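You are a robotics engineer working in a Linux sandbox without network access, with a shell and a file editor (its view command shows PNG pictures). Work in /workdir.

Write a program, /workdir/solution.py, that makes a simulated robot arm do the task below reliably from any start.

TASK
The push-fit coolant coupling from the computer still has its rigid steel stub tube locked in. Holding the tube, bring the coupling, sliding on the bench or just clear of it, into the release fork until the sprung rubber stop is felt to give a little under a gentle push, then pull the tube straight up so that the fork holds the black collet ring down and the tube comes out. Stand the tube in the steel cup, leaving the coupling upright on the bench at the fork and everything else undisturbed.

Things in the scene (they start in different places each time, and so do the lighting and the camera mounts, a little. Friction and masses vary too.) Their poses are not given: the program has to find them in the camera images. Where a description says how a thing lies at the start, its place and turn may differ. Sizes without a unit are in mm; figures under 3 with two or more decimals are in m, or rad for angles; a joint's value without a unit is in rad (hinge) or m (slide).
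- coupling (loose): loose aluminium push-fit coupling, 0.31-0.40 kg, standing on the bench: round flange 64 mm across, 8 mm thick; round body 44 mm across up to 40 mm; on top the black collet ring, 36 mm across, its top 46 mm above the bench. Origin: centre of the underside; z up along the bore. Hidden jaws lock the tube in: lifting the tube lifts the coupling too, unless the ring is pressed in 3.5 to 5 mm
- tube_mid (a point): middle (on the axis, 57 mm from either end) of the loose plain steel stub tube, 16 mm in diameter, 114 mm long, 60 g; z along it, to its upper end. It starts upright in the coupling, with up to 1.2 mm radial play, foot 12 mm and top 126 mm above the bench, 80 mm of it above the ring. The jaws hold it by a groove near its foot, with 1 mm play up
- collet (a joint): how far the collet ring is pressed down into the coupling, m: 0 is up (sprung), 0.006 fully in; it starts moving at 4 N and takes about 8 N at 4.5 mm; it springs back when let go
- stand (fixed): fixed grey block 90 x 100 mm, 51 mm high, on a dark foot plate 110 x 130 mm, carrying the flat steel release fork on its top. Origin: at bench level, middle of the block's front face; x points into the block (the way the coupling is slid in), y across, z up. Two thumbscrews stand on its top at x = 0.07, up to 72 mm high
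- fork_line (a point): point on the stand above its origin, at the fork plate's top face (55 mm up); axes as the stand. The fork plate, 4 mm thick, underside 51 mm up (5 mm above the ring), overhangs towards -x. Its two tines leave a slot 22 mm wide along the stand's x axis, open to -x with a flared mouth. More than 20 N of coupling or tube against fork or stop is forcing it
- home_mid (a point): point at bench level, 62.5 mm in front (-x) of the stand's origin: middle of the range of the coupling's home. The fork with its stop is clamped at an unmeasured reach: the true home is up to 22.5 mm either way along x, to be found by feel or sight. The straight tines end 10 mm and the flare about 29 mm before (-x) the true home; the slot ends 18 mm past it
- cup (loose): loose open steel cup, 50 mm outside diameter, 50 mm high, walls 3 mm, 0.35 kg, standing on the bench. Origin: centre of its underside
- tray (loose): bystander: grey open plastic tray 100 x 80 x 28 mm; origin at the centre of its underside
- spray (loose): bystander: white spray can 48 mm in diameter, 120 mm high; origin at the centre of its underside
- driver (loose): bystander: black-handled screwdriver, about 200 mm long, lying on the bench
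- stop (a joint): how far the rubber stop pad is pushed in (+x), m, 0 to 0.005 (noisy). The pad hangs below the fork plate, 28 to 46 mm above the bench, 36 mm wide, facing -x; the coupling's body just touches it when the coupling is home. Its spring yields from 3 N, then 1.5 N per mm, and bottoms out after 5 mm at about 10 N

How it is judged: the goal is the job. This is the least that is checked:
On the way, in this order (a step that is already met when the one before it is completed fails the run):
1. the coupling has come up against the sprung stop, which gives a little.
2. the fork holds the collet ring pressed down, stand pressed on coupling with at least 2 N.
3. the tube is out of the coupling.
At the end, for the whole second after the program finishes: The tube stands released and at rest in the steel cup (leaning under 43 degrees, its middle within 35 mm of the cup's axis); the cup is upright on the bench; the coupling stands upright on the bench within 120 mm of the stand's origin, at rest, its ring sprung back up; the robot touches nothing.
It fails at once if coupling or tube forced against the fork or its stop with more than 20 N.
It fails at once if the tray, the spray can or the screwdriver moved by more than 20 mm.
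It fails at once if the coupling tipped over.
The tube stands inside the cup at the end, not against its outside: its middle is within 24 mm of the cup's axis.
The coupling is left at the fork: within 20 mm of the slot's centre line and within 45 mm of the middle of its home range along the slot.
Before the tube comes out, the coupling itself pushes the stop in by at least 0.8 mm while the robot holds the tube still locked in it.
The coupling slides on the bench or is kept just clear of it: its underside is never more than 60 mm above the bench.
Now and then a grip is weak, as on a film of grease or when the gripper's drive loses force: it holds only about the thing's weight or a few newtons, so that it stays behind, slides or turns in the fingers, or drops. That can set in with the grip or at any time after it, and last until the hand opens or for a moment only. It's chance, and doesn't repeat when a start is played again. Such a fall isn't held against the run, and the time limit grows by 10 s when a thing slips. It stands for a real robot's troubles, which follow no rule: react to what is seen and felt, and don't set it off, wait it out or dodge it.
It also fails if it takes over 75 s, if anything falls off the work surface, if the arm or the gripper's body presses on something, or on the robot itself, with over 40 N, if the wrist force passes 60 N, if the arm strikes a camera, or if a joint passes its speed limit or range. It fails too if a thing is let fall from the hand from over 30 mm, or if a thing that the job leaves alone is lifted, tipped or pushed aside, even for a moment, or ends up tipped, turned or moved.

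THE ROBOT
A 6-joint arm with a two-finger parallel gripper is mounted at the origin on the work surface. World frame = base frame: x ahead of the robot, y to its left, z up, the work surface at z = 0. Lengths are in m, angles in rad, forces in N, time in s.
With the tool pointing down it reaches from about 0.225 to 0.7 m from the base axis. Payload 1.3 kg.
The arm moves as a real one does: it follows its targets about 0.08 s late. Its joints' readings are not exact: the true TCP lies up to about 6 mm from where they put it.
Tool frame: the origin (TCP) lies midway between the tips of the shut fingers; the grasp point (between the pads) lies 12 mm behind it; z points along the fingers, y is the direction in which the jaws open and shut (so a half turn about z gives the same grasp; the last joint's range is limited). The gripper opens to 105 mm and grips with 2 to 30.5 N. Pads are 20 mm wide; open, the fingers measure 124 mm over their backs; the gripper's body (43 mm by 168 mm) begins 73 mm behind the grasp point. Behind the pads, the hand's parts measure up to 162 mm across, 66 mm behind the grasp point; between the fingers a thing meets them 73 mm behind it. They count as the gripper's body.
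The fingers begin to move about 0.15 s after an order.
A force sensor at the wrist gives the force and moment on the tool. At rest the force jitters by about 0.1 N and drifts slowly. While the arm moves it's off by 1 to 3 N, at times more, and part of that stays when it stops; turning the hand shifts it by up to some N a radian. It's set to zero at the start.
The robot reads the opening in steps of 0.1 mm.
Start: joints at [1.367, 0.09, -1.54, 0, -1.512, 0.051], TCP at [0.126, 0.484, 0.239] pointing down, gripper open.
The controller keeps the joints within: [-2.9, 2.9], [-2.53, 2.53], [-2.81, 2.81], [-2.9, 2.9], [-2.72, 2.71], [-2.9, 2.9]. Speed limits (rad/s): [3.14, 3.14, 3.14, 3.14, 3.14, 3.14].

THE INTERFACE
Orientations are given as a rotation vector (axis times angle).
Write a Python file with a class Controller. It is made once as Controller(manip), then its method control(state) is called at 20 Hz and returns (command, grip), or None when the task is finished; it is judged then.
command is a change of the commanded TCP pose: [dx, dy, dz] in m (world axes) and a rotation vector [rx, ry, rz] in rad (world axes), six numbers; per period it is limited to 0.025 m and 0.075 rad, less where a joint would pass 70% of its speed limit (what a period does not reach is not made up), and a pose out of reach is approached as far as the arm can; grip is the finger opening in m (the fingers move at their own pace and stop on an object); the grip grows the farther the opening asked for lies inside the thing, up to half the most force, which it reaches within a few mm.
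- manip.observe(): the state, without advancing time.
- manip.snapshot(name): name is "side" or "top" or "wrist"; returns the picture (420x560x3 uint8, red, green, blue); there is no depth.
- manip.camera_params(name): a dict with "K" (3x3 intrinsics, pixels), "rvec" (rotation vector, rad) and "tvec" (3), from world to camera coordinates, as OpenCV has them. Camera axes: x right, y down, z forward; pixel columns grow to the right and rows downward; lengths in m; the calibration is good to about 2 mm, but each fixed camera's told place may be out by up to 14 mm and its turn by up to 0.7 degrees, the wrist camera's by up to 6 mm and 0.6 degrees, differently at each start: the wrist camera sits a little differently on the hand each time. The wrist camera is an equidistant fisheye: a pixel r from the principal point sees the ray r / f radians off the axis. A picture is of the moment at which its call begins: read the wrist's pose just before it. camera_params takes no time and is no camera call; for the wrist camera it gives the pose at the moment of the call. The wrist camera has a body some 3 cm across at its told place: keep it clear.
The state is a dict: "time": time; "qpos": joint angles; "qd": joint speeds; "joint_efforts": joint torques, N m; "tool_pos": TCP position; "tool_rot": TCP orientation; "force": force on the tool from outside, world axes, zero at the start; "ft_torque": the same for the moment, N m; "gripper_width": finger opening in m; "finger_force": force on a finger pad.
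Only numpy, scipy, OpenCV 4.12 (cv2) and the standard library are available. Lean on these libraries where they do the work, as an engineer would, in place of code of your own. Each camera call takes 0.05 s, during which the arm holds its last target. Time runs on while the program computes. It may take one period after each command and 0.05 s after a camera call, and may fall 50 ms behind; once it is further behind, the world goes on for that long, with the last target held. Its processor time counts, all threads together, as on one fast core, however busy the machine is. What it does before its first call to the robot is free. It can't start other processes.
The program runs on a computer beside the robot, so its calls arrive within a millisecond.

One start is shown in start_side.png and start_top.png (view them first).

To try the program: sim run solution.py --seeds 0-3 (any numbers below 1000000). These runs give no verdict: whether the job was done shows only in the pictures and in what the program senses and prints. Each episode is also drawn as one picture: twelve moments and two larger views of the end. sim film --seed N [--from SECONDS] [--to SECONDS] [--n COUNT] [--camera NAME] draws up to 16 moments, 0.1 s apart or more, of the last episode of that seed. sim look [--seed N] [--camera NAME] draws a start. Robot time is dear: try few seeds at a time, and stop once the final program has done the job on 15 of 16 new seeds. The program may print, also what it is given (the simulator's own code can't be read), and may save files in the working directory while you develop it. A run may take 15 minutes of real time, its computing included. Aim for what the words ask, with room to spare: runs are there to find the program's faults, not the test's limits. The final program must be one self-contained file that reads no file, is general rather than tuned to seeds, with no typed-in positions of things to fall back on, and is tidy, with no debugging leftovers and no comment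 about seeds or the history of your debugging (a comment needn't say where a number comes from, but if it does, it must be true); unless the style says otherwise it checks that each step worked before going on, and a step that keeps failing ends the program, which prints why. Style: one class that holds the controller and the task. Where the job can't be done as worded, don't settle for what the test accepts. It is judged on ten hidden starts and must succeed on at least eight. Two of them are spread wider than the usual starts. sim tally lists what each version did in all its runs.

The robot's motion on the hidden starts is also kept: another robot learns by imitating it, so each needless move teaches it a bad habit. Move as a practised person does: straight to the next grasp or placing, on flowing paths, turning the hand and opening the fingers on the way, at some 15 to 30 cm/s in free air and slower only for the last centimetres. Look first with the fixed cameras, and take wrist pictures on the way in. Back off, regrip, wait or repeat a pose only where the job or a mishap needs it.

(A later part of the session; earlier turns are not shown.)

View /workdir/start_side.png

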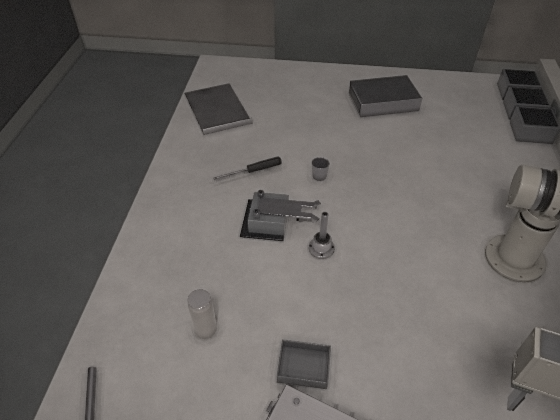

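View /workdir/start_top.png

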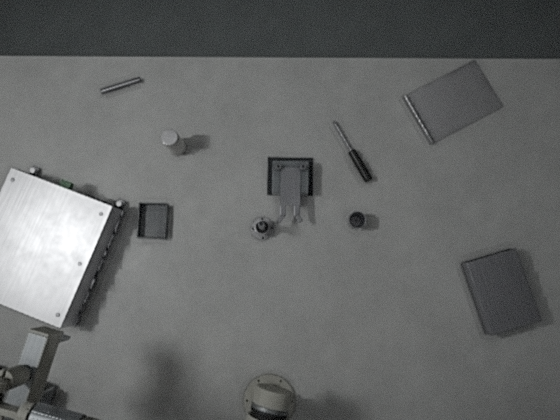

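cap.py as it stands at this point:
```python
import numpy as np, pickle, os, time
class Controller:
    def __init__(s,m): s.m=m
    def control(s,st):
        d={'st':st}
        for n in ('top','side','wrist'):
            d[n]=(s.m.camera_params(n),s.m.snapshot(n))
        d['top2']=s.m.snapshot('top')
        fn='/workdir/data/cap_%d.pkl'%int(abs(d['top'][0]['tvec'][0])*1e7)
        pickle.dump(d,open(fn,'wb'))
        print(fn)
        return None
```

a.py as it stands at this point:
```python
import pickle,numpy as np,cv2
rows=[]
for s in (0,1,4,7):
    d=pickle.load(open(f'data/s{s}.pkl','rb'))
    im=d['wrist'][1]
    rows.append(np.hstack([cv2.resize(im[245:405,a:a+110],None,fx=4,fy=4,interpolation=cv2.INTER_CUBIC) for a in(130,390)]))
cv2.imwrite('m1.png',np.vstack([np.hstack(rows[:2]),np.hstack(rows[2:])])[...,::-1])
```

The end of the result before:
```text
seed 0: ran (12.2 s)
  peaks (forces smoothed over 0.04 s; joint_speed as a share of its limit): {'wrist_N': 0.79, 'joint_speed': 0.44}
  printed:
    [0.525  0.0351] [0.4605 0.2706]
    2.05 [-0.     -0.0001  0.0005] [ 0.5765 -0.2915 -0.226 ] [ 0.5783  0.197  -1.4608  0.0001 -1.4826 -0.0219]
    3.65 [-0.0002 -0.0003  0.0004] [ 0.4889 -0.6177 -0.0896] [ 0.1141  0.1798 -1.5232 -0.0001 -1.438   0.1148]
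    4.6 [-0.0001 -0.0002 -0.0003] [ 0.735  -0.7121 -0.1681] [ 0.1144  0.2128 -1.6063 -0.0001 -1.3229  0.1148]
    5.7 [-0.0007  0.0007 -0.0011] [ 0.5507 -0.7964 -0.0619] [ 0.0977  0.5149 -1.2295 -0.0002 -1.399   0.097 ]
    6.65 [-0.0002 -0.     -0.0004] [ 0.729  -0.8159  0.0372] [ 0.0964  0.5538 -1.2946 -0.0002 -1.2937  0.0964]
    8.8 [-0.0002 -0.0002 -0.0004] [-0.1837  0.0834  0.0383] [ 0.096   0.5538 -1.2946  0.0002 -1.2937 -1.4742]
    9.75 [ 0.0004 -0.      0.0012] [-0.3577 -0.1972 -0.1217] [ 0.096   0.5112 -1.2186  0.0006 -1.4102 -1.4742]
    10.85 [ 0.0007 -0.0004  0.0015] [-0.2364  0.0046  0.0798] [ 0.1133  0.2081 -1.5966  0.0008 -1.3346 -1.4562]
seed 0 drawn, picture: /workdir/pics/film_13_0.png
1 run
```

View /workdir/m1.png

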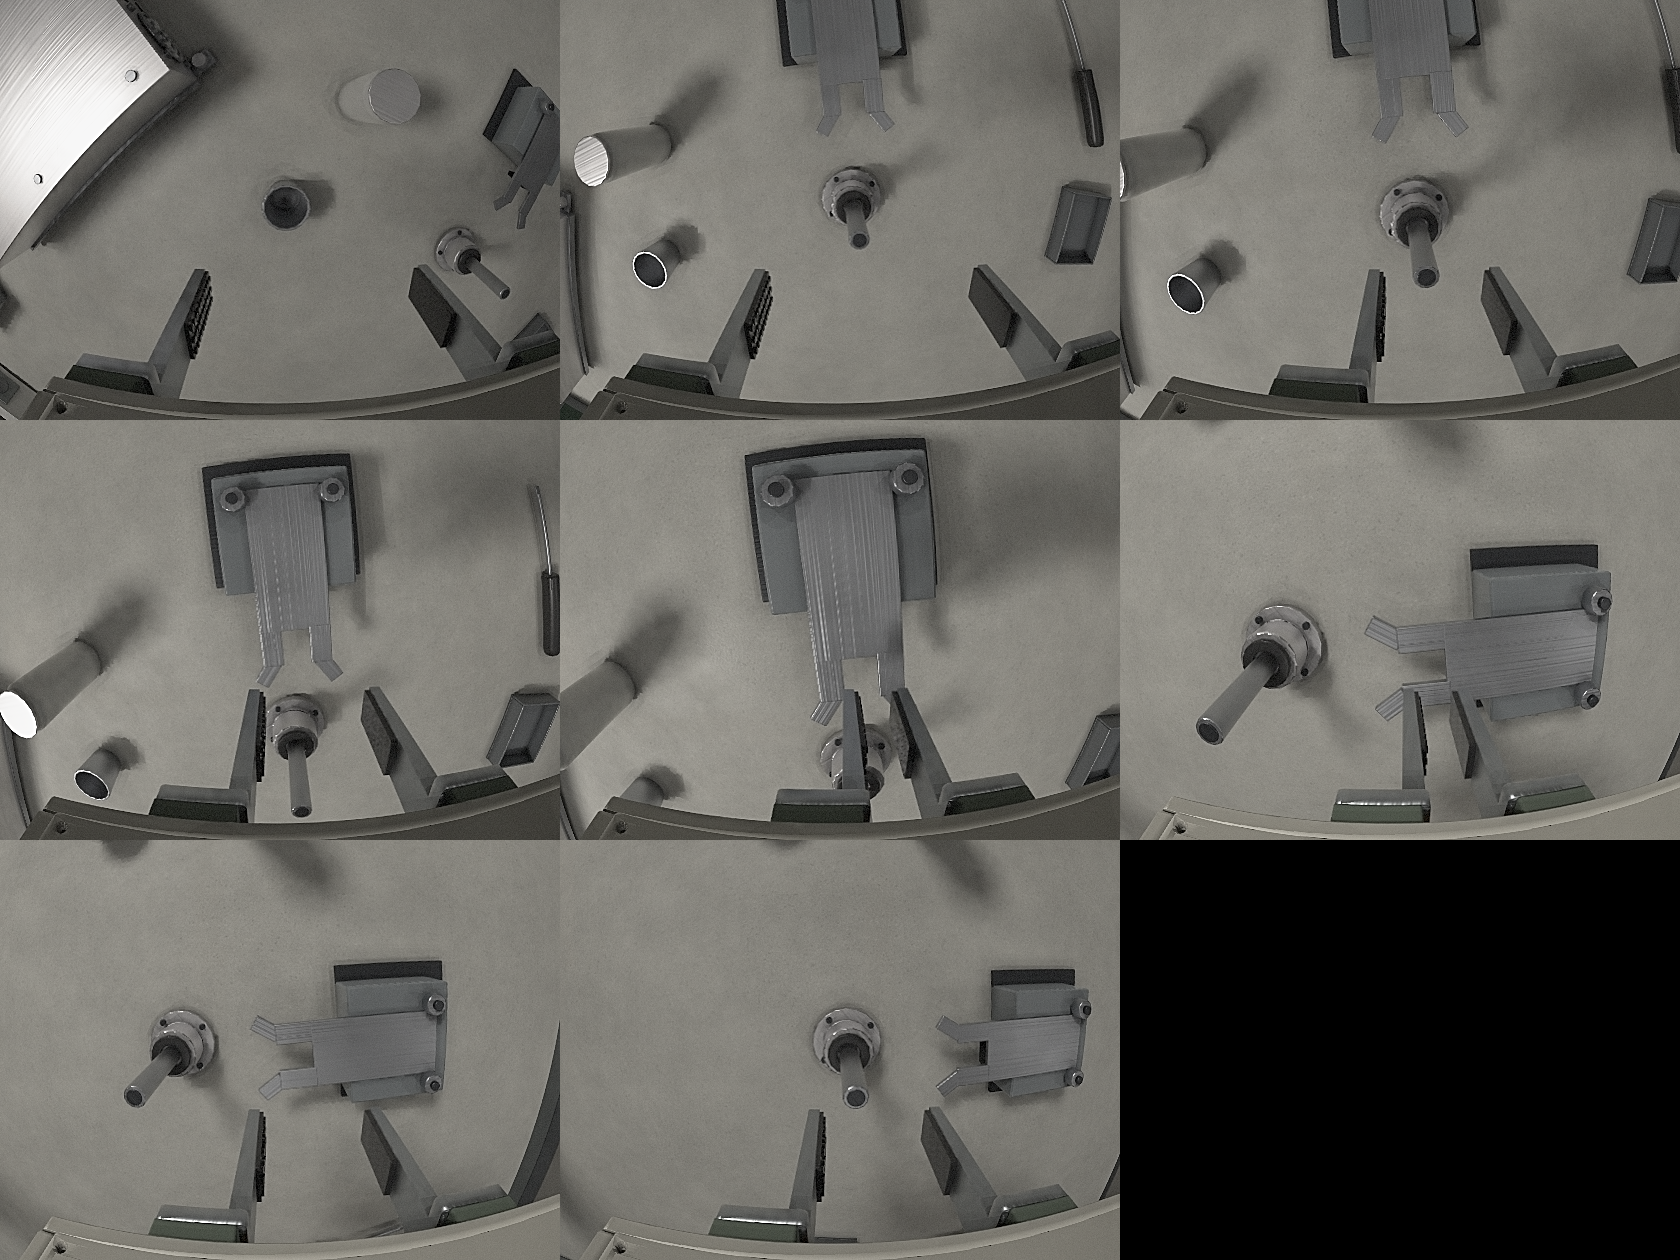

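```bash
cd /workdir; cat > a.py <<'E'
import pickle,numpy as np,cv2
from scipy.spatial.transform import Rotation as R
np.set_printoptions(precision=1,suppress=True)
L=pickle.load(open('data/survey.pkl','rb'))
def proj(c,P):
    q=R.from_rotvec(c['rvec']).apply(P)+c['tvec'];r=np.hypot(q[:,0],q[:,1]);return q[:,:2]*(np.arctan2(r,q[:,2])/r)[:,None]*c['K'][0,0]+c['K'][:2,2]
out=[]
for i,z in ((3,.055),(6,.055),(4,.055),(5,.055)):
    X,Y=np.meshgrid(np.arange(.55,.79,.0003),np.arange(.12,-.04,-.0003))
    uv=proj(L[i][1],np.c_[X.ravel(),Y.ravel(),X.ravel()*0+z]).reshape(*X.shape,2).astype('f4')
    im=cv2.remap(L[i][2],uv,None,cv2.INTER_CUBIC);out.append(cv2.convertScaleAbs(im,alpha=1.6))
cv2.imwrite('m1.png',np.vstack([np.hstack(out[:2]),np.hstack(out[2:])])[...,::-1])
print(out[0].shape)
# fingers
st,c,_=L[0];Rt=R.from_rotvec(st['tool_rot']).as_matrix();Rc=R.from_rotvec(c['rvec']).as_matrix()
o=Rt.T@(-Rc.T@c['tvec']-st['tool_pos']);M=Rt.T@Rc.T
def bp(u,v,ax,val):
    a=(np.array([u,v])-c['K'][:2,2])/c['K'][0,0];t=np.hypot(*a);d=M@np.r_[a/t*np.sin(t),np.cos(t)];return (o+d*(val-o[ax])/d[ax])*1e3
for nm,x0,y0,pts in (('s1R',1320,0,[(1375,87),(1356,203),(1478,410),(1519,262)]),('s4R',440,640,[(512,683),(494,800),(620,990),(655,850)]),('s7R',1320,640,[(1397,712),(1376,828),(1503,1034),(1545,890)]),('s0R',440,0,[(535,92),(514,207),(644,410),(692,272)])):
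    print(nm,[bp(390+(u-x0+.5)/4-.5,245+(v-y0+.5)/4-.5,1,.0525) for u,v in pts])
for nm,x0,y0,pts in (('s1L',880,0,[(1152,95),(1170,208),(1084,438)]),('s4L',0,640,[(310,692),(327,805),(252,1022)]),('s7L',880,640,[(1168,722),(1185,835),(1104,1066)]),('s0L',0,0,[(315,105),(333,218),(260,455)])):
    print(nm,[bp(130+(u-x0+.5)/4-.5,245+(v-y0+.5)/4-.5,1,-.0525) for u,v in pts])
E
python3 a.py
```

View /workdir/m1.png

```text
(534, 800, 3)
s1R [array([ 3.8, 52.5,  4.4]), array([-14.4,  52.5,   3.5]), array([-14.1,  52.5, -42.4]), array([  6.2,  52.5, -41.7])]
s4R [array([11.9, 52.5,  1.3]), array([-5.4, 52.5,  0.3]), array([ -4.8,  52.5, -43. ]), array([ 13. ,  52.5, -42. ])]
s7R [array([ 9.1, 52.5, -1.8]), array([-8.5, 52.5, -2.1]), array([ -8.5,  52.5, -46.3]), array([ 10.5,  52.5, -45.9])]
s0R [array([ 9.4, 52.5, -8.1]), array([-7.4, 52.5, -8.7]), array([ -6.7,  52.5, -51.2]), array([ 11.7,  52.5, -51.7])]
s1L [array([ 13.9, -52.5, -15.3]), array([ -2.8, -52.5, -13.2]), array([ -2.3, -52.5, -55.4])]
s4L [array([  9.5, -52.5,   5.3]), array([ -9.7, -52.5,   8.7]), array([ -9.5, -52.5, -38.3])]
s7L [array([ 11.6, -52.5,  -7.5]), array([ -5.9, -52.5,  -5.2]), array([ -6.1, -52.5, -49.5])]
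s0L [array([  1.6, -52.5,   5.3]), array([-18.7, -52.5,   9. ]), array([-18.8, -52.5, -40.3])]
```

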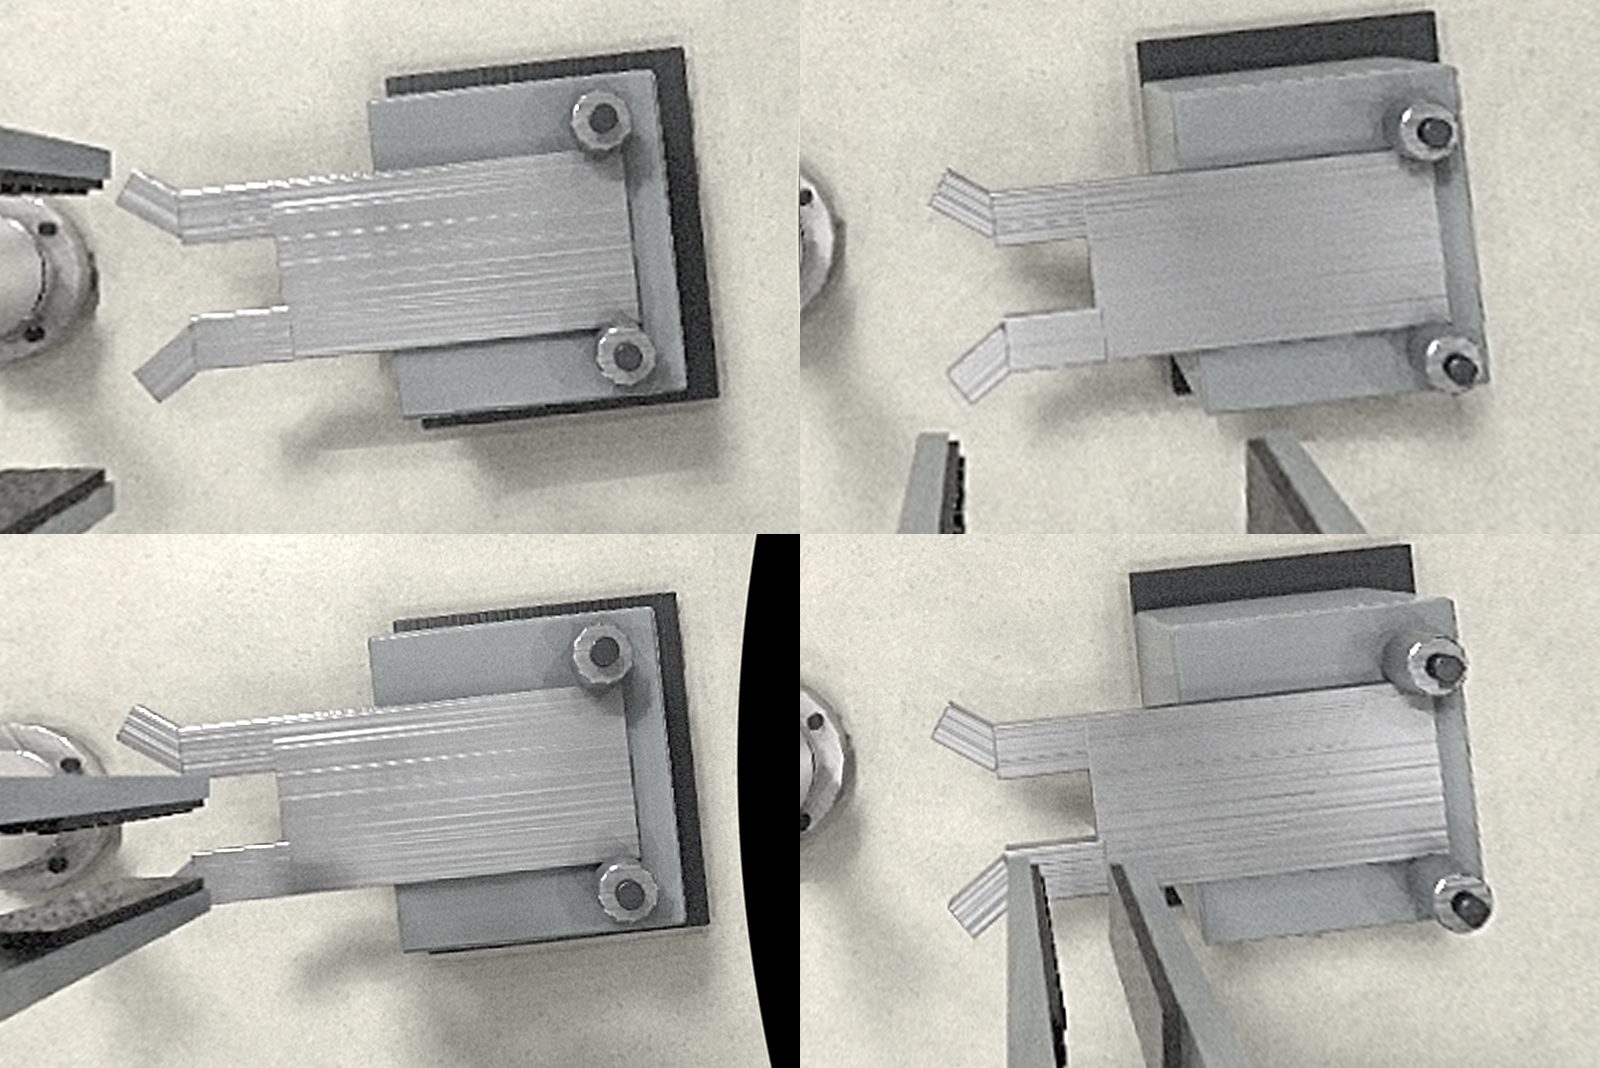

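```bash
cd /workdir; mkdir -p looks; for s in $(seq 8 55); do f=$(sim look --seed $s --camera top | awk '{print $2}'); mv $f looks/t$s.png; done; python3 -c "
import cv2,numpy as np
I=[cv2.putText(cv2.imread(f'looks/t{s}.png')[85:305,110:410].copy(),str(s),(5,210),0,.6,(0,255,255),1) for s in range(8,56)]
cv2.imwrite('m1.png',np.vstack([np.hstack(I[6*j:6*j+6]) for j in range(8)]))"
```

View /workdir/m1.png

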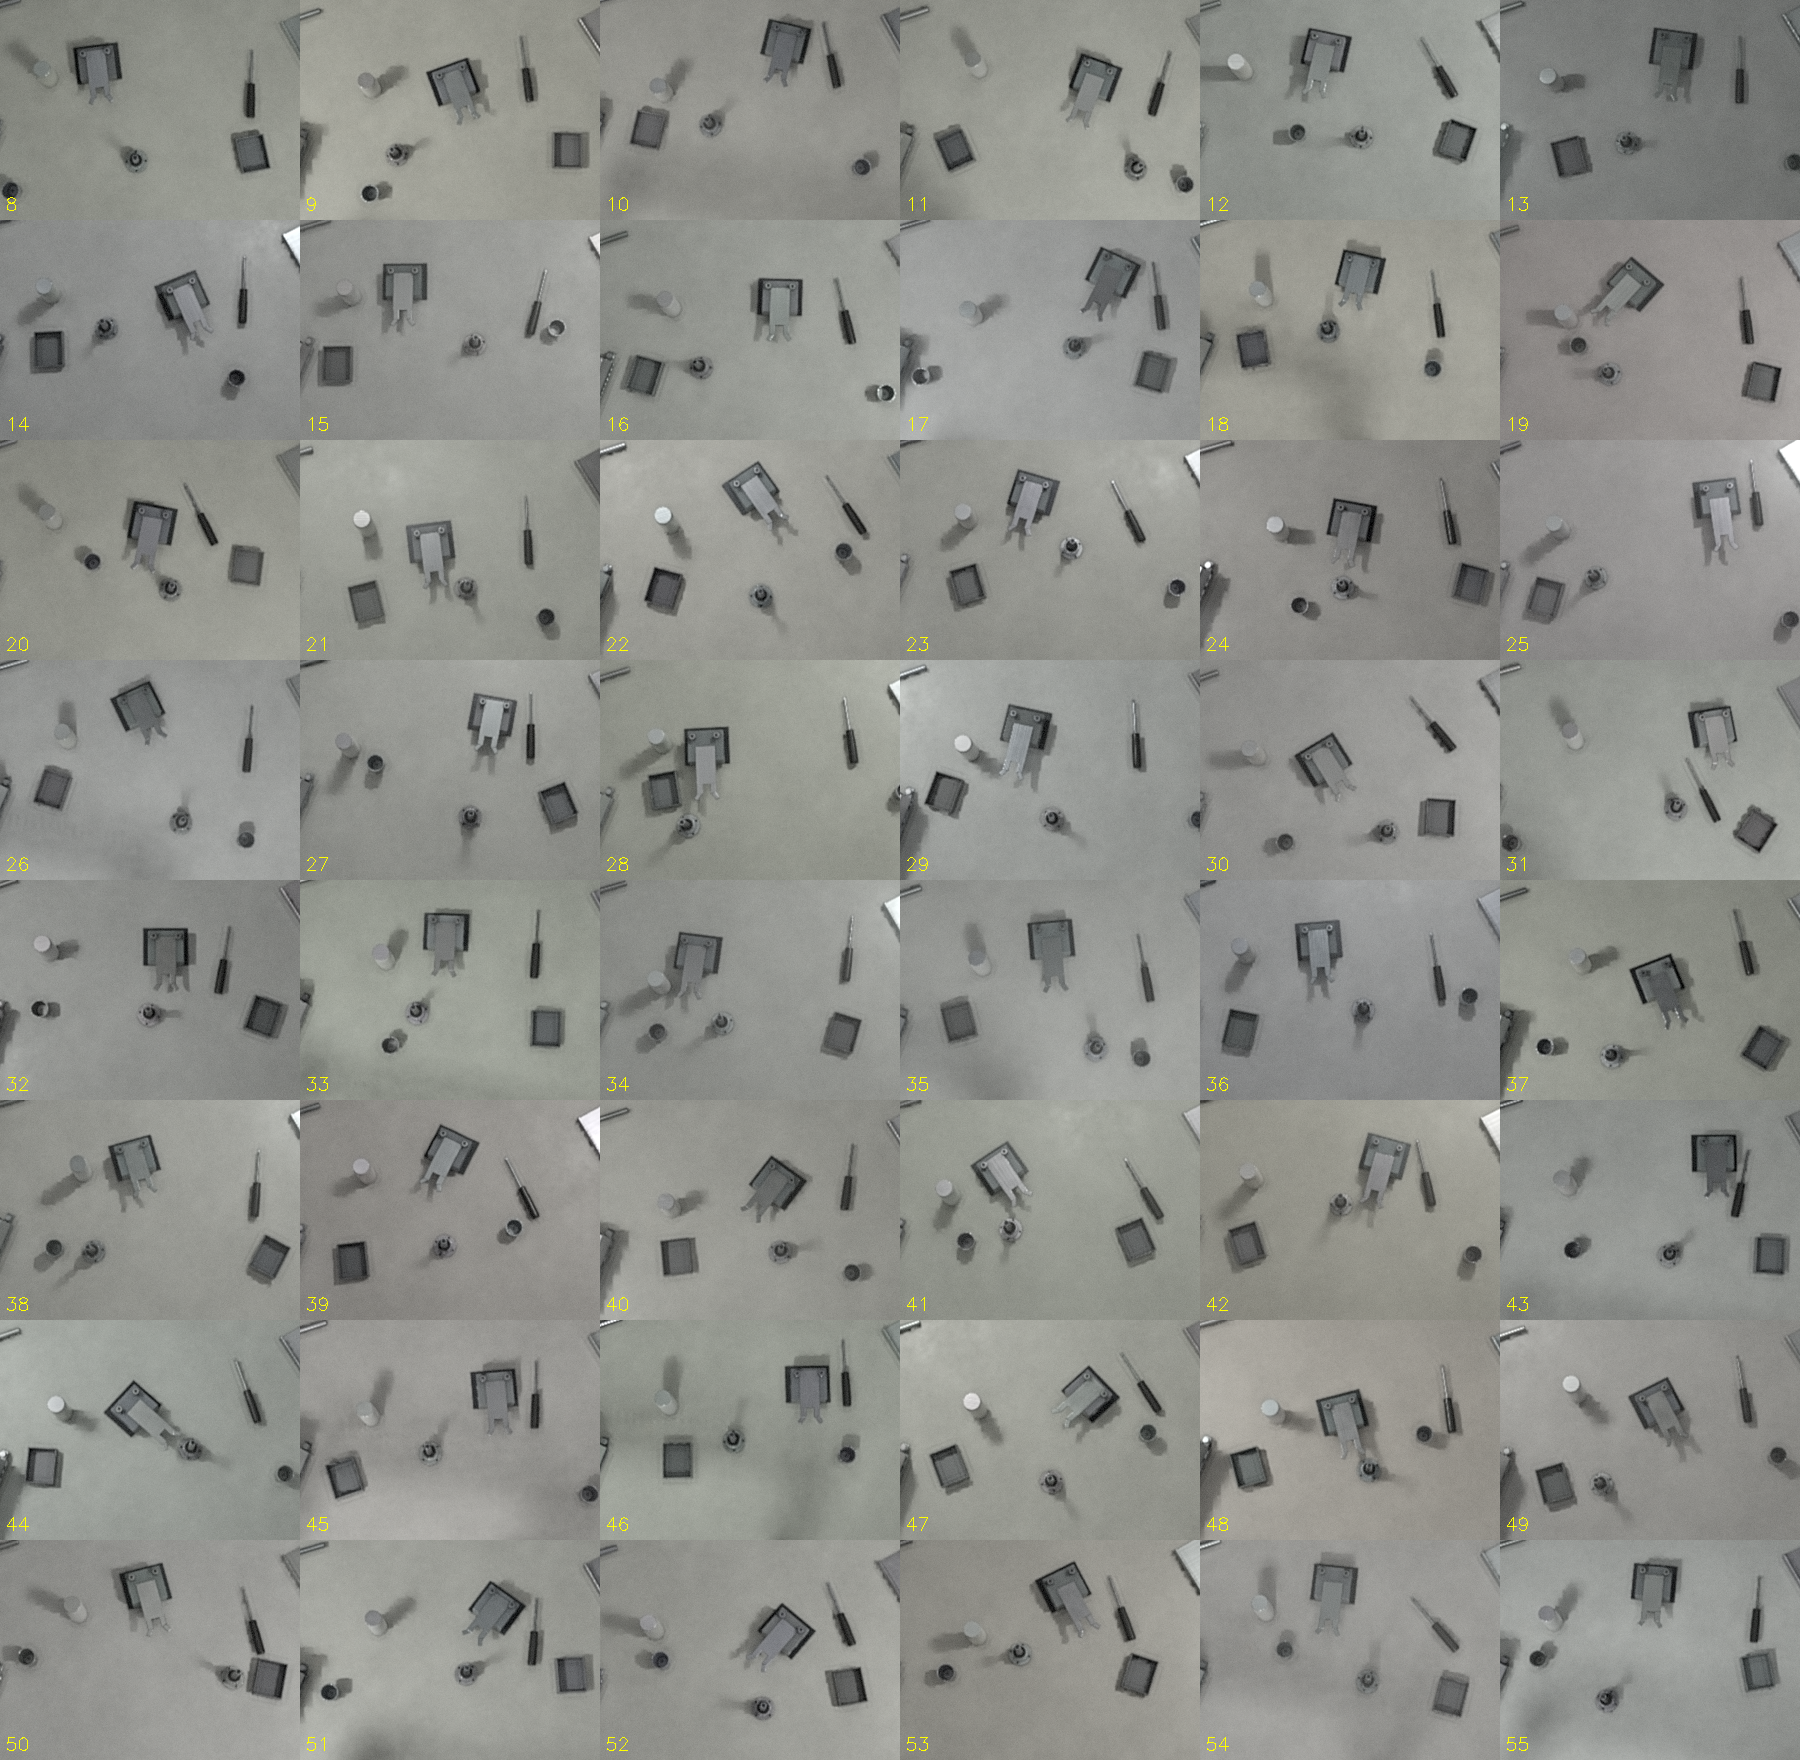

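```bash
cd /workdir; for s in 13 15 19 28 31 35 44 50; do sim run cap.py --seeds $s >/dev/null; mv data/cap_*.pkl data/s$s.pkl; done
cat > head.py <<'E'
"""Take the stub tube out of a push-fit coupling at the release fork and stand it in the cup.

Things are found by matching their outlines to image edges: roughly in the fixed cameras, then
finely in wrist pictures taken on the way. The wrist camera is calibrated on the fingers.
A thing's pose is (x, y, z, yaw, reach). The stand's pose is that of the coupling's true home,
and its reach is the distance from there to the block. Units are m, rad, N and s unless noted.
"""
from types import SimpleNamespace

import cv2
import numpy as np
from scipy import ndimage
from scipy.interpolate import BSpline
from scipy.spatial.transform import Rotation

MM = 1e-3
UP = np.array([0.0, 0.0, 1.0])

# Shapes, mm. Cylinder: (x, y, radius, z0, z1). Box: (x0, x1, half width, z0, z1).
# Circle: (radius, z). Line: (z, corners), mirrored about the x axis.
FORK_EDGE = [(18, 0), (18, 11), (-10, 11), (-29.6, 24.8), (-22.7, 34.6), (-11.9, 27), (105, 27)]
SHAPES = {
    "coupling": dict(cylinders=[(0, 0, 32, 0, 8), (0, 0, 22, 8, 40), (0, 0, 18, 40, 46),
                                (0, 0, 8, 46, 126)]),
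    "cup": dict(cylinders=[(0, 0, 25, 0, 50)], circles=[(22, 50)]),
    "spray": dict(cylinders=[(0, 0, 24, 0, 120)]),
    "stand": dict(boxes=[(-10, 100, 65, 0, 6), (0, 90, 50, 6, 51), (-22, 65, 27, 51, 55)],
                  lines=[(55, FORK_EDGE)]),
    "tray": dict(boxes=[(-50, 50, 40, 0, 28)]),
    "driver": dict(lines=[(12, [(-50, 0), (-50, 12), (50, 12), (50, 3), (145, 3)])]),
}
MID_REACH = 0.0625


class Controller:
E
cat > vision.py <<'E'
    # ------------------------------------------------------------------ cameras

    @staticmethod
    def make_view(params, image, fisheye=False):
        """A camera's pose with its picture, as log brightness and as a field of edge directions."""
        rot = Rotation.from_rotvec(params["rvec"]).as_matrix().T
        log = cv2.log(cv2.GaussianBlur(image.astype(np.float32), (0, 0), 0.8) + 10.0)
        gx = cv2.Sobel(log, cv2.CV_32F, 1, 0, scale=1 / 8)
        gy = cv2.Sobel(log, cv2.CV_32F, 0, 1, scale=1 / 8)
        xx, yy, xy = (cv2.transform(a, np.full((1, 3), 1 / 3)) for a in (gx * gx, gy * gy, gx * gy))
        strength = xx + yy + 0.025 ** 2
        field = cv2.merge([(xx - yy) / strength, 2 * xy / strength])
        field[[0, -1]] = field[:, [0, -1]] = 0
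        return SimpleNamespace(K=params["K"], rot=rot, eye=-rot @ params["tvec"], fisheye=fisheye,
                               log=log, field=field, hidden=np.zeros(image.shape[:2], np.uint8))

    @staticmethod
    def project(view, points):
        q = (points - view.eye) @ view.rot
        radius = np.hypot(q[:, 0], q[:, 1]) + 1e-12
        scale = np.arctan2(radius, q[:, 2]) / radius if view.fisheye else 1 / q[:, 2]
        return q[:, :2] * scale[:, None] * view.K[0, 0] + view.K[:2, 2]

    @staticmethod
    def in_sight(view, pixels):
        limit = np.array(view.hidden.shape[::-1]) - 4
        inside = np.all((pixels > 3) & (pixels < limit), axis=1)
        u, v = np.clip(pixels, 0, limit).astype(int).T
        return inside & (view.hidden[v, u] == 0)

    # ------------------------------------------------------------------ outlines

    @staticmethod
    def sample_edges(chains, step):
        """Points and tangents, as rows of six, along chains of corners."""
        rows = [np.empty((0, 6))]
        for chain in chains:
            chain = np.asarray(chain, float)
            for a, b in zip(chain, chain[1:]):
                length = np.linalg.norm(b - a)
                count = max(1, round(length / step))
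                share = (np.arange(count)[:, None] + 0.5) / count
                rows.append(np.hstack([a + share * (b - a), np.ones((count, 1)) * (b - a) / length]))
        return np.vstack(rows)

    def build_model(self, shape, step):
        """The edges of a shape that are the same from every side. Boxes move with the reach."""
        cylinders, boxes = shape.get("cylinders", []), shape.get("boxes", [])
        rows = [self.sample_edges([[(x0, -w, z), (x1, -w, z), (x1, w, z), (x0, w, z), (x0, -w, z)]
                                   for x0, x1, w, *heights in boxes[:2] for z in heights], 2 * step),
                self.sample_edges([[(x, side * y, z) for x, y in corners]
                                   for z, corners in shape.get("lines", []) for side in (-1, 1)], step)]
        circles = [(x, y, r, z) for x, y, r, *heights in cylinders for z in heights]
        for x, y, r, z in circles + [(0, 0, r, z) for r, z in shape.get("circles", [])]:
            angle = np.linspace(0, 2 * np.pi, max(16, round(2 * np.pi * r / step)), endpoint=False)
            c, s = np.cos(angle), np.sin(angle)
            rows.append(np.column_stack([x + r * c, y + r * s, z + 0 * c, -s, c, 0 * c]))
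        edges = np.vstack(rows)
        return SimpleNamespace(points=edges[:, :3] * MM, tangents=edges[:, 3:], step=step * MM,
                               sliding=len(rows[0]), cylinders=np.array(cylinders) * MM,
                               boxes=np.array(boxes) * MM)

    def outline(self, view, name, pose):
        """A thing's edges that face the camera, and how they move with each number of its pose."""
        model = self.models[name]
        c, s = np.cos(pose[3]), np.sin(pose[3])
        turn = np.array([[c, -s, 0], [s, c, 0], [0, 0, 1]])
        eye = (view.eye - pose[:3]) @ turn
        across = np.array([-eye[1], eye[0], 0]) / np.hypot(*eye[:2])
        flanks = self.sample_edges([[(x, y, z) + side * r * across for z in heights]
                                    for x, y, r, *heights in model.cylinders for side in (-1, 1)],
                                   model.step)
        points = np.vstack([model.points, flanks[:, :3]])
        tangents = np.vstack([model.tangents, flanks[:, 3:]])
        sliding = np.arange(len(points)) < model.sliding
        points[sliding, 0] += pose[4]

        ray = (eye - points) / (eye[2] - points[:, 2:]) + 1e-9
        seen = np.ones(len(points), bool)
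        for x, y, r, z0, z1 in model.cylinders:
            offset = points[:, :2] - (x, y)
            nearest = -np.sum(offset * ray[:, :2], axis=1) / np.sum(ray[:, :2] ** 2, axis=1)
            rise = np.clip(nearest, np.maximum(z0 - points[:, 2], 0), z1 - points[:, 2])
            miss = np.hypot(*(offset + rise[:, None] * ray[:, :2]).T)
            seen &= (miss > r - 0.2 * MM) | (points[:, 2] > z1 - 0.1 * MM)
        for x0, x1, w, z0, z1 in model.boxes:
            a = ((x0 + pose[4], -w, z0) - points) / ray
            b = ((x1 + pose[4], w, z1) - points) / ray
            enter = np.maximum(np.minimum(a, b).max(axis=1), 0)
            seen &= np.maximum(a, b).min(axis=1) < enter + 0.5 * MM

        points, tangents = points[seen] @ turn.T, tangents[seen] @ turn.T
        motions = [*np.eye(3), np.cross(UP, points), sliding[seen, None] * turn[:, 0]]
        return self.image_edges(view, points + pose[:3], tangents, motions)

    def image_edges(self, view, points, tangents, motions):
        """Edge points in the picture: pixels, normals, weights and pixel rates for each motion."""
        eps = 1e-5
        moved = np.vstack([points + eps * m for m in [0, tangents, *motions]])
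        pixels, *others = self.project(view, moved).reshape(-1, len(points), 2)
        along, *rates = ((other - pixels) / eps for other in others)
        length = np.hypot(*along.T) + 1e-9
        keep = self.in_sight(view, pixels)
        return SimpleNamespace(pixels=pixels[keep], rates=np.stack(rates, axis=2)[keep],
                               normals=(along[:, ::-1] * (1, -1) / length[:, None])[keep],
                               weights=length[keep] / length.max(), share=keep.mean())

    # ------------------------------------------------------------------ matching

    @staticmethod
    def edge_scores(view, edges, changes):
        """How well the picture's edges agree with an outline (1: fully) after each pose change."""
        height, width = view.hidden.shape
        changes = changes.astype(np.float32)
        u, v = (np.clip(np.einsum("ck,nk->cn", changes, edges.rates[:, i, :changes.shape[1]].astype(np.float32))
                        + (edges.pixels[:, i] + 0.5).astype(np.float32), 0, size - 1).astype(np.int32)
                for i, size in enumerate((width, height)))
        wanted = (edges.normals[:, 0] - 1j * edges.normals[:, 1]) ** 2 * edges.weights
        found = view.field.view(np.complex64).ravel().take(v * width + u)
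        return np.einsum("cn,n->c", found, wanted.astype(np.complex64)).real / (edges.weights.sum() + 1)

    def search(self, view, name, pose, radius, step, yaws=(0.0,), reaches=(0.0,)):
        """The best score and pose on a grid around a pose."""
        axis = step * np.arange(-round(radius / step), round(radius / step) + 1)
        shifts = np.stack(np.meshgrid(axis, axis), axis=2).reshape(-1, 2)
        best = (0.0, pose)
        for yaw in yaws:
            for reach in reaches:
                trial = pose + (0, 0, 0, yaw, reach)
                edges = self.outline(view, name, trial)
                if edges.share < 0.4:
                    continue
                scores = self.edge_scores(view, edges, shifts)
                if scores.max() > best[0]:
                    best = (scores.max(), trial + (*shifts[scores.argmax()], 0, 0, 0))
        return best

    @staticmethod
    def snap(view, edges, span, pull, spread):
        """One robust least-squares step that takes an outline onto the edges within `span` pixels.

        `pull` is the step back to the expected values and `spread` is their uncertainty.
        """
        offsets = np.arange(-span - 1, span + 1.01, 0.25)
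        grid = edges.pixels[:, None] + offsets[:, None] * edges.normals[:, None]
        profile = cv2.remap(view.log, grid.astype(np.float32), None, cv2.INTER_CUBIC,
                            borderMode=cv2.BORDER_REPLICATE)
        slope = np.sqrt(np.mean((profile[:, 6:] - profile[:, :-6]) ** 2, axis=2)) / 1.5
        peak = slope[:, 1:-1] * (slope[:, 1:-1] >= np.maximum(slope[:, 2:], slope[:, :-2]))
        offsets = offsets[4:-4]
        quality = peak ** 2 / (peak ** 2 + 0.025 ** 2) * np.exp(-0.5 * (offsets / span) ** 2)
        error, trust = offsets[quality.argmax(axis=1)], quality.max(axis=1) * edges.weights
        jacobian = np.einsum("ni,nik->nk", edges.normals, edges.rates)
        prior, step = 1 / np.square(spread), np.zeros(len(pull))
        for scale in (span, 1.0, 0.6):
            weighted = jacobian.T * trust / (1 + ((error - jacobian @ step) / scale) ** 2)
            step = np.linalg.solve(weighted @ jacobian + np.diag(prior), weighted @ error + prior * pull)
        return step

    def refine(self, view, name, pose, spread):
        """The score and pose after fitting an outline that already lies close."""
        start = pose
        for span in (3, 2, 1.5):
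            edges = self.outline(view, name, pose)
            if edges.share < 0.4:
                return 0.0, start
            step = self.snap(view, edges, span, start - pose, spread)
            pose = pose + step
        return self.edge_scores(view, edges, step[None])[0], pose

    # ------------------------------------------------------------------ fixed cameras

    def dark_spots(self, top, size, count, depth):
        """Poses of the patches of about this size that are darker (by up to `depth`) than the bench."""
        cell = 0.004
        x, y = np.meshgrid(np.arange(0.1, 0.95, cell), np.arange(-0.6, 0.6, cell))
        ground = np.column_stack([x.ravel(), y.ravel(), np.full(x.size, 0.02)])
        pixels = self.project(top, ground).reshape(*x.shape, 2).astype(np.float32)
        plan = cv2.remap(top.log, pixels, None, cv2.INTER_LINEAR).mean(axis=2)
        bench = np.log(cv2.medianBlur(cv2.convertScaleAbs(np.exp(plan)), 71) + 1e-3)
        dark = np.clip(bench - plan, 0, depth)
        blob = cv2.GaussianBlur(dark, (0, 0), size / 3 / cell)
        peaks = (blob == ndimage.maximum_filter(blob, 15)) & (np.hypot(x, y) < 0.85) & (x > 0.25)
        order = np.argsort(-blob[peaks])[:count]
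        return [np.array([a, b, 0, 0, 0]) for a, b in zip(x[peaks][order], y[peaks][order])]

    def candidates(self, top, name):
        """Likely poses of a thing in the top picture, with their scores."""
        if name == "stand":
            found = []
            for spot in self.dark_spots(top, 0.12, 4, 0.6):
                trials = [spot + (*(-(MID_REACH + 0.04) * self.heading(yaw)), yaw, MID_REACH)
                          for yaw in np.arange(-1.5, 1.51, 0.1)]
                pose = max((self.search(top, name, p, 0.032, 0.004) for p in trials), key=lambda f: f[0])[1]
                trials = [pose + (*(-extra * self.heading(pose[3])), 0, extra)
                          for extra in np.arange(-0.024, 0.025, 0.004)]
                found.append(max((self.search(top, name, p, 0.006, 0.002, (-0.04, 0, 0.04)) for p in trials),
                                 key=lambda f: f[0]))
        elif name == "tray":
            found = [self.search(top, name, spot, 0.021, 0.003, np.arange(0, np.pi, 0.13))
                     for spot in self.dark_spots(top, 0.09, 5, 0.6)]
        elif name == "driver":
            found = [self.search(top, name, spot, 0.032, 0.004, np.arange(0, 2 * np.pi, 0.1))
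                     for spot in self.dark_spots(top, 0.05, 8, 1.0)]
        else:
            found = [self.search(top, name, np.array([x, y, 0, 0, 0]), 0.051, 0.003)
                     for x in np.arange(0.2, 0.81, 0.1) for y in np.arange(-0.45, 0.46, 0.1)
                     if 0.25 < np.hypot(x, y) < 0.85]
        return sorted(found, key=lambda f: -f[0])[:6]

    def survey(self, top, side):
        """Find everything in the top picture and let the side picture confirm it."""
        poses, gap = {}, np.zeros(5)
        spread = (0.01, 0.01, 1e-4, 0.1, 0.01)
        for name in ("stand", "coupling", "cup", "tray", "spray", "driver"):
            rated = []
            for _, pose in self.candidates(top, name):
                if any(np.linalg.norm((pose - other)[:2]) < 0.04 for other in poses.values()):
                    continue
                score, pose = self.refine(top, name, pose, spread)
                radius = 0.054 if name == "stand" else 0.018
                _, second = self.search(side, name, pose + gap, radius, 0.002)
                second_score, second = self.refine(side, name, second, spread)
                if second_score == 0:
                    second_score = 0.7 * score
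                rated.append(((score + second_score) / 2, pose, second, score, second_score))
            rated.sort(key=lambda r: -r[0])
            print(name, [(round(float(r[3]),2), round(float(r[4]),2)) for r in rated[:2]], end=' ')  #DBG
            if rated and rated[0][0] > 0.2:
                _, pose, second = rated[0][:3]
                poses[name] = (pose + second) / 2
                if name == "stand":
                    gap[:2] = (second - pose)[:2]
        self.gap = gap  #DBG
        return poses

    @staticmethod
    def heading(yaw):
        return np.array([np.cos(yaw), np.sin(yaw), 0.0])
E
cat > lib.py <<'E'
import pickle,glob,time
exec(open('head.py').read()+open('vision.py').read())
cv2.setNumThreads(1)
np.set_printoptions(precision=4,suppress=True,linewidth=200)
C=Controller.__new__(Controller);C.models={n:C.build_model(s,5) for n,s in SHAPES.items()}
def draw(im,px,k,col=(255,255,0)):
    for u,v in px: cv2.circle(im,(int((u+.5)*k),int((v+.5)*k)),0 if k<3 else 1,col,-1)
def mont(I,n,fn='m1.png'):
    I=I+[I[0]*0]*(-len(I)%n);cv2.imwrite(fn,np.vstack([np.hstack(I[i:i+n]) for i in range(0,len(I),n)])[...,::-1])
seeds=sorted(int(f[6:-4]) for f in glob.glob('data/s[0-9]*.pkl'))
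E
cat > t1.py <<'E'
from lib import *
I=[]
for s in seeds:
    d=pickle.load(open(f'data/s{s}.pkl','rb'));t=time.process_time();print(s,end=' ')
    top,side=C.make_view(*d['top']),C.make_view(*d['side']);P=C.survey(top,side);print('%.2f'%(time.process_time()-t),C.gap[:2])
    im=d['top'][1].copy()
    for (n,p),col in zip(P.items(),[(255,255,0),(255,0,0),(0,255,0),(0,255,255),(255,0,255),(0,0,255)]): draw(im,C.outline(top,n,p-C.gap/2).pixels,1,col)
    I.append(im[85:305,90:430])
mont(I,5)
E
python3 t1.py
```

View /workdir/m1.png

```text
0 stand [(0.63, 0.6), (0.41, 0.31)] coupling [(0.43, 0.6), (0.41, 0.33)] cup [(0.61, 0.48), (0.41, 0.36)] tray [(0.86, 0.73), (0.37, 0.31)] spray [(0.41, 0.29), (0.33, 0.24)] driver [(0.67, 0.57), (0.66, 0.46)] 1.46 [-0.0188  0.0127]
1 stand [(0.69, 0.68), (0.32, 0.34)] coupling [(0.56, 0.66), (0.4, 0.66)] cup [(0.79, 0.81), (0.76, 0.81)] tray [(0.83, 0.72), (0.54, 0.47)] spray [] driver [(0.78, 0.81), (0.51, 0.5)] 1.47 [ 0.0066 -0.0196]
2 stand [(0.63, 0.61), (0.38, 0.25)] coupling [(0.65, 0.75), (0.64, 0.76)] cup [(0.77, 0.83), (0.4, 0.31)] tray [(0.84, 0.85), (0.44, 0.47)] spray [(0.45, 0.53), (0.35, 0.04)] driver [(0.77, 0.66), (0.61, 0.43)] 1.44 [0.001  0.0132]
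3 stand [(0.6, 0.6), (0.28, 0.34)] coupling [(0.54, 0.67), (0.37, 0.33)] cup [(0.71, 0.7), (0.7, 0.7)] tray [(0.62, 0.64), (0.45, 0.37)] spray [(0.63, 0.63), (0.42, 0.11)] driver [(0.74, 0.77), (0.64, 0.45)] 1.47 [-0.0029  0.0076]
4 stand [(0.67, 0.63), (0.24, 0.3)] coupling [(0.45, 0.66), (0.42, 0.63)] cup [(0.81, 0.74), (0.81, 0.74)] tray [(0.81, 0.77), (0.48, 0.4)] spray [(0.4, 0.37)] driver [(0.71, 0.78), (0.47, 0.7)] 1.44 [0.0087 0.006 ]
5 stand [(0.76, 0.61), (0.33, 0.24)] coupling [(0.63, 0.74), (0.38, 0.75)] cup [(0.77, 0.84), (0.43, 0.24)] tray [(0.81, 0.78), (0.52, 0.41)] spray [(0.38, 0.44), (0.41, 0.29)] driver [(0.82, 0.81), (0.7, 0.49)] 1.44 [0.0007 0.0051]
6 stand [(0.66, 0.69), (0.25, 0.35)] coupling [(0.54, 0.6), (0.46, 0.32)] cup [(0.78, 0.82), (0.76, 0.82)] tray [(0.9, 0.89), (0.5, 0.54)] spray [(0.3, 0.08), (0.34, 0.04)] driver [(0.78, 0.8), (0.5, 0.56)] 1.50 [0.0048 0.0124]
7 stand [(0.69, 0.5), (0.28, 0.21)] coupling [(0.6, 0.61), (0.49, 0.36)] cup [(0.78, 0.75), (0.47, 0.25)] tray [(0.75, 0.79), (0.48, 0.36)] spray [(0.42, 0.49), (0.39, 0.08)] driver [(0.75, 0.79), (0.73, 0.51)] 1.54 [0.0026 0.0091]
8 stand [(0.71, 0.56), (0.27, 0.32)] coupling [(0.56, 0.52), (0.31, 0.53)] cup [(0.82, 0.68), (0.73, 0.66)] tray [(0.65, 0.78), (0.5, 0.4)] spray [(0.41, 0.05), (0.32, 0.06)] driver [(0.76, 0.69), (0.65, 0.45)] 1.50 [-0.0094 -0.0091]
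9 stand [(0.72, 0.61), (0.37, 0.31)] coupling [(0.52, 0.6), (0.42, 0.34)] cup [(0.65, 0.44), (0.63, 0.44)] tray [(0.8, 0.69), (0.5, 0.49)] spray [(0.44, 0.45)] driver [(0.76, 0.67), (0.68, 0.48)] 1.42 [-0.0149  0.0241]
10 stand [(0.64, 0.54), (0.18, 0.23)] coupling [(0.55, 0.59), (0.46, 0.37)] cup [(0.72, 0.73), (0.7, 0.73)] tray [(0.71, 0.76), (0.4, 0.4)] spray [(0.34, 0.35)] driver [(0.85, 0.78), (0.52, 0.36)] 1.38 [0.0011 0.0194]
11 stand [(0.68, 0.58), (0.26, 0.31)] coupling [(0.63, 0.7), (0.29, 0.69)] cup [(0.67, 0.81), (0.66, 0.8)] tray [(0.9, 0.72), (0.45, 0.4)] spray [(0.52, 0.45), (0.41, 0.01)] driver [(0.77, 0.58), (0.54, 0.52)] 1.41 [ 0.032  -0.0047]
13 stand [(0.61, 0.54), (0.31, 0.26)] coupling [(0.39, 0.67), (0.35, 0.25)] cup [(0.74, 0.87), (0.6, 0.22)] tray [(0.76, 0.79), (0.46, 0.42)] spray [(0.53, 0.45), (0.52, 0.46)] driver [(0.69, 0.7), (0.67, 0.57)] 1.41 [-0.0226 -0.0124]
15 stand [(0.67, 0.71), (0.67, 0.71)] coupling [(0.39, 0.54), (0.36, 0.12)] cup [(0.61, 0.71), (0.58, 0.6)] tray [(0.77, 0.77), (0.48, 0.48)] spray [(0.32, 0.62), (0.3, 0.27)] driver [(0.78, 0.62), (0.57, 0.8)] 1.42 [-0.0033  0.0023]
19 stand [(0.65, 0.6), (0.31, 0.31)] coupling [(0.37, 0.6), (0.44, 0.37)] cup [(0.8, 0.65), (0.75, 0.65)] tray [(0.7, 0.85), (0.43, 0.44)] spray [(0.4, 0.68), (0.27, 0.19)] driver [(0.79, 0.79), (0.7, 0.74)] 1.42 [ 0.0079 -0.0147]
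28 stand [(0.7, 0.51), (0.28, 0.15)] coupling [(0.36, 0.61), (0.39, 0.29)] cup [(0.57, 0.82), (0.39, 0.28)] tray [(0.7, 0.85), (0.5, 0.51)] spray [(0.32, 0.7), (0.36, 0.11)] driver [(0.71, 0.76), (0.71, 0.76)] 1.40 [ 0.0031 -0.0079]
31 stand [(0.62, 0.6), (0.23, 0.32)] coupling [(0.5, 0.62), (0.41, 0.24)] cup [(0.73, 0.63), (0.47, 0.2)] tray [(0.66, 0.82), (0.38, 0.41)] spray [(0.49, 0.48), (0.35, 0.25)] driver [(0.73, 0.61), (0.49, 0.68)] 1.38 [-0.0227 -0.0135]
35 stand [(0.62, 0.68), (0.28, 0.32)] coupling [(0.51, 0.67), (0.51, 0.67)] cup [(0.69, 0.79), (0.39, 0.23)] tray [(0.84, 0.83), (0.32, 0.45)] spray [(0.38, 0.43), (0.32, 0.23)] driver [(0.65, 0.7), (0.45, 0.41)] 1.39 [-0.0086  0.0109]
44 stand [(0.74, 0.59), (0.25, 0.34)] coupling [(0.47, 0.68), (0.43, 0.67)] cup [(0.69, 0.76), (0.43, 0.77)] tray [(0.56, 0.36), (0.35, 0.44)] spray [(0.55, 0.62), (0.51, 0.61)] driver [(0.73, 0.68), (0.66, 0.46)] 1.39 [-0.0058 -0.0143]
50 stand [(0.58, 0.6), (0.36, 0.24)] coupling [(0.49, 0.49), (0.43, 0.31)] cup [(0.73, 0.67), (0.42, 0.29)] tray [(0.8, 0.67), (0.44, 0.46)] spray [(0.51, 0.49), (0.51, 0.49)] driver [(0.8, 0.73), (0.7, 0.75)] 1.42 [0.0029 0.0158]
```

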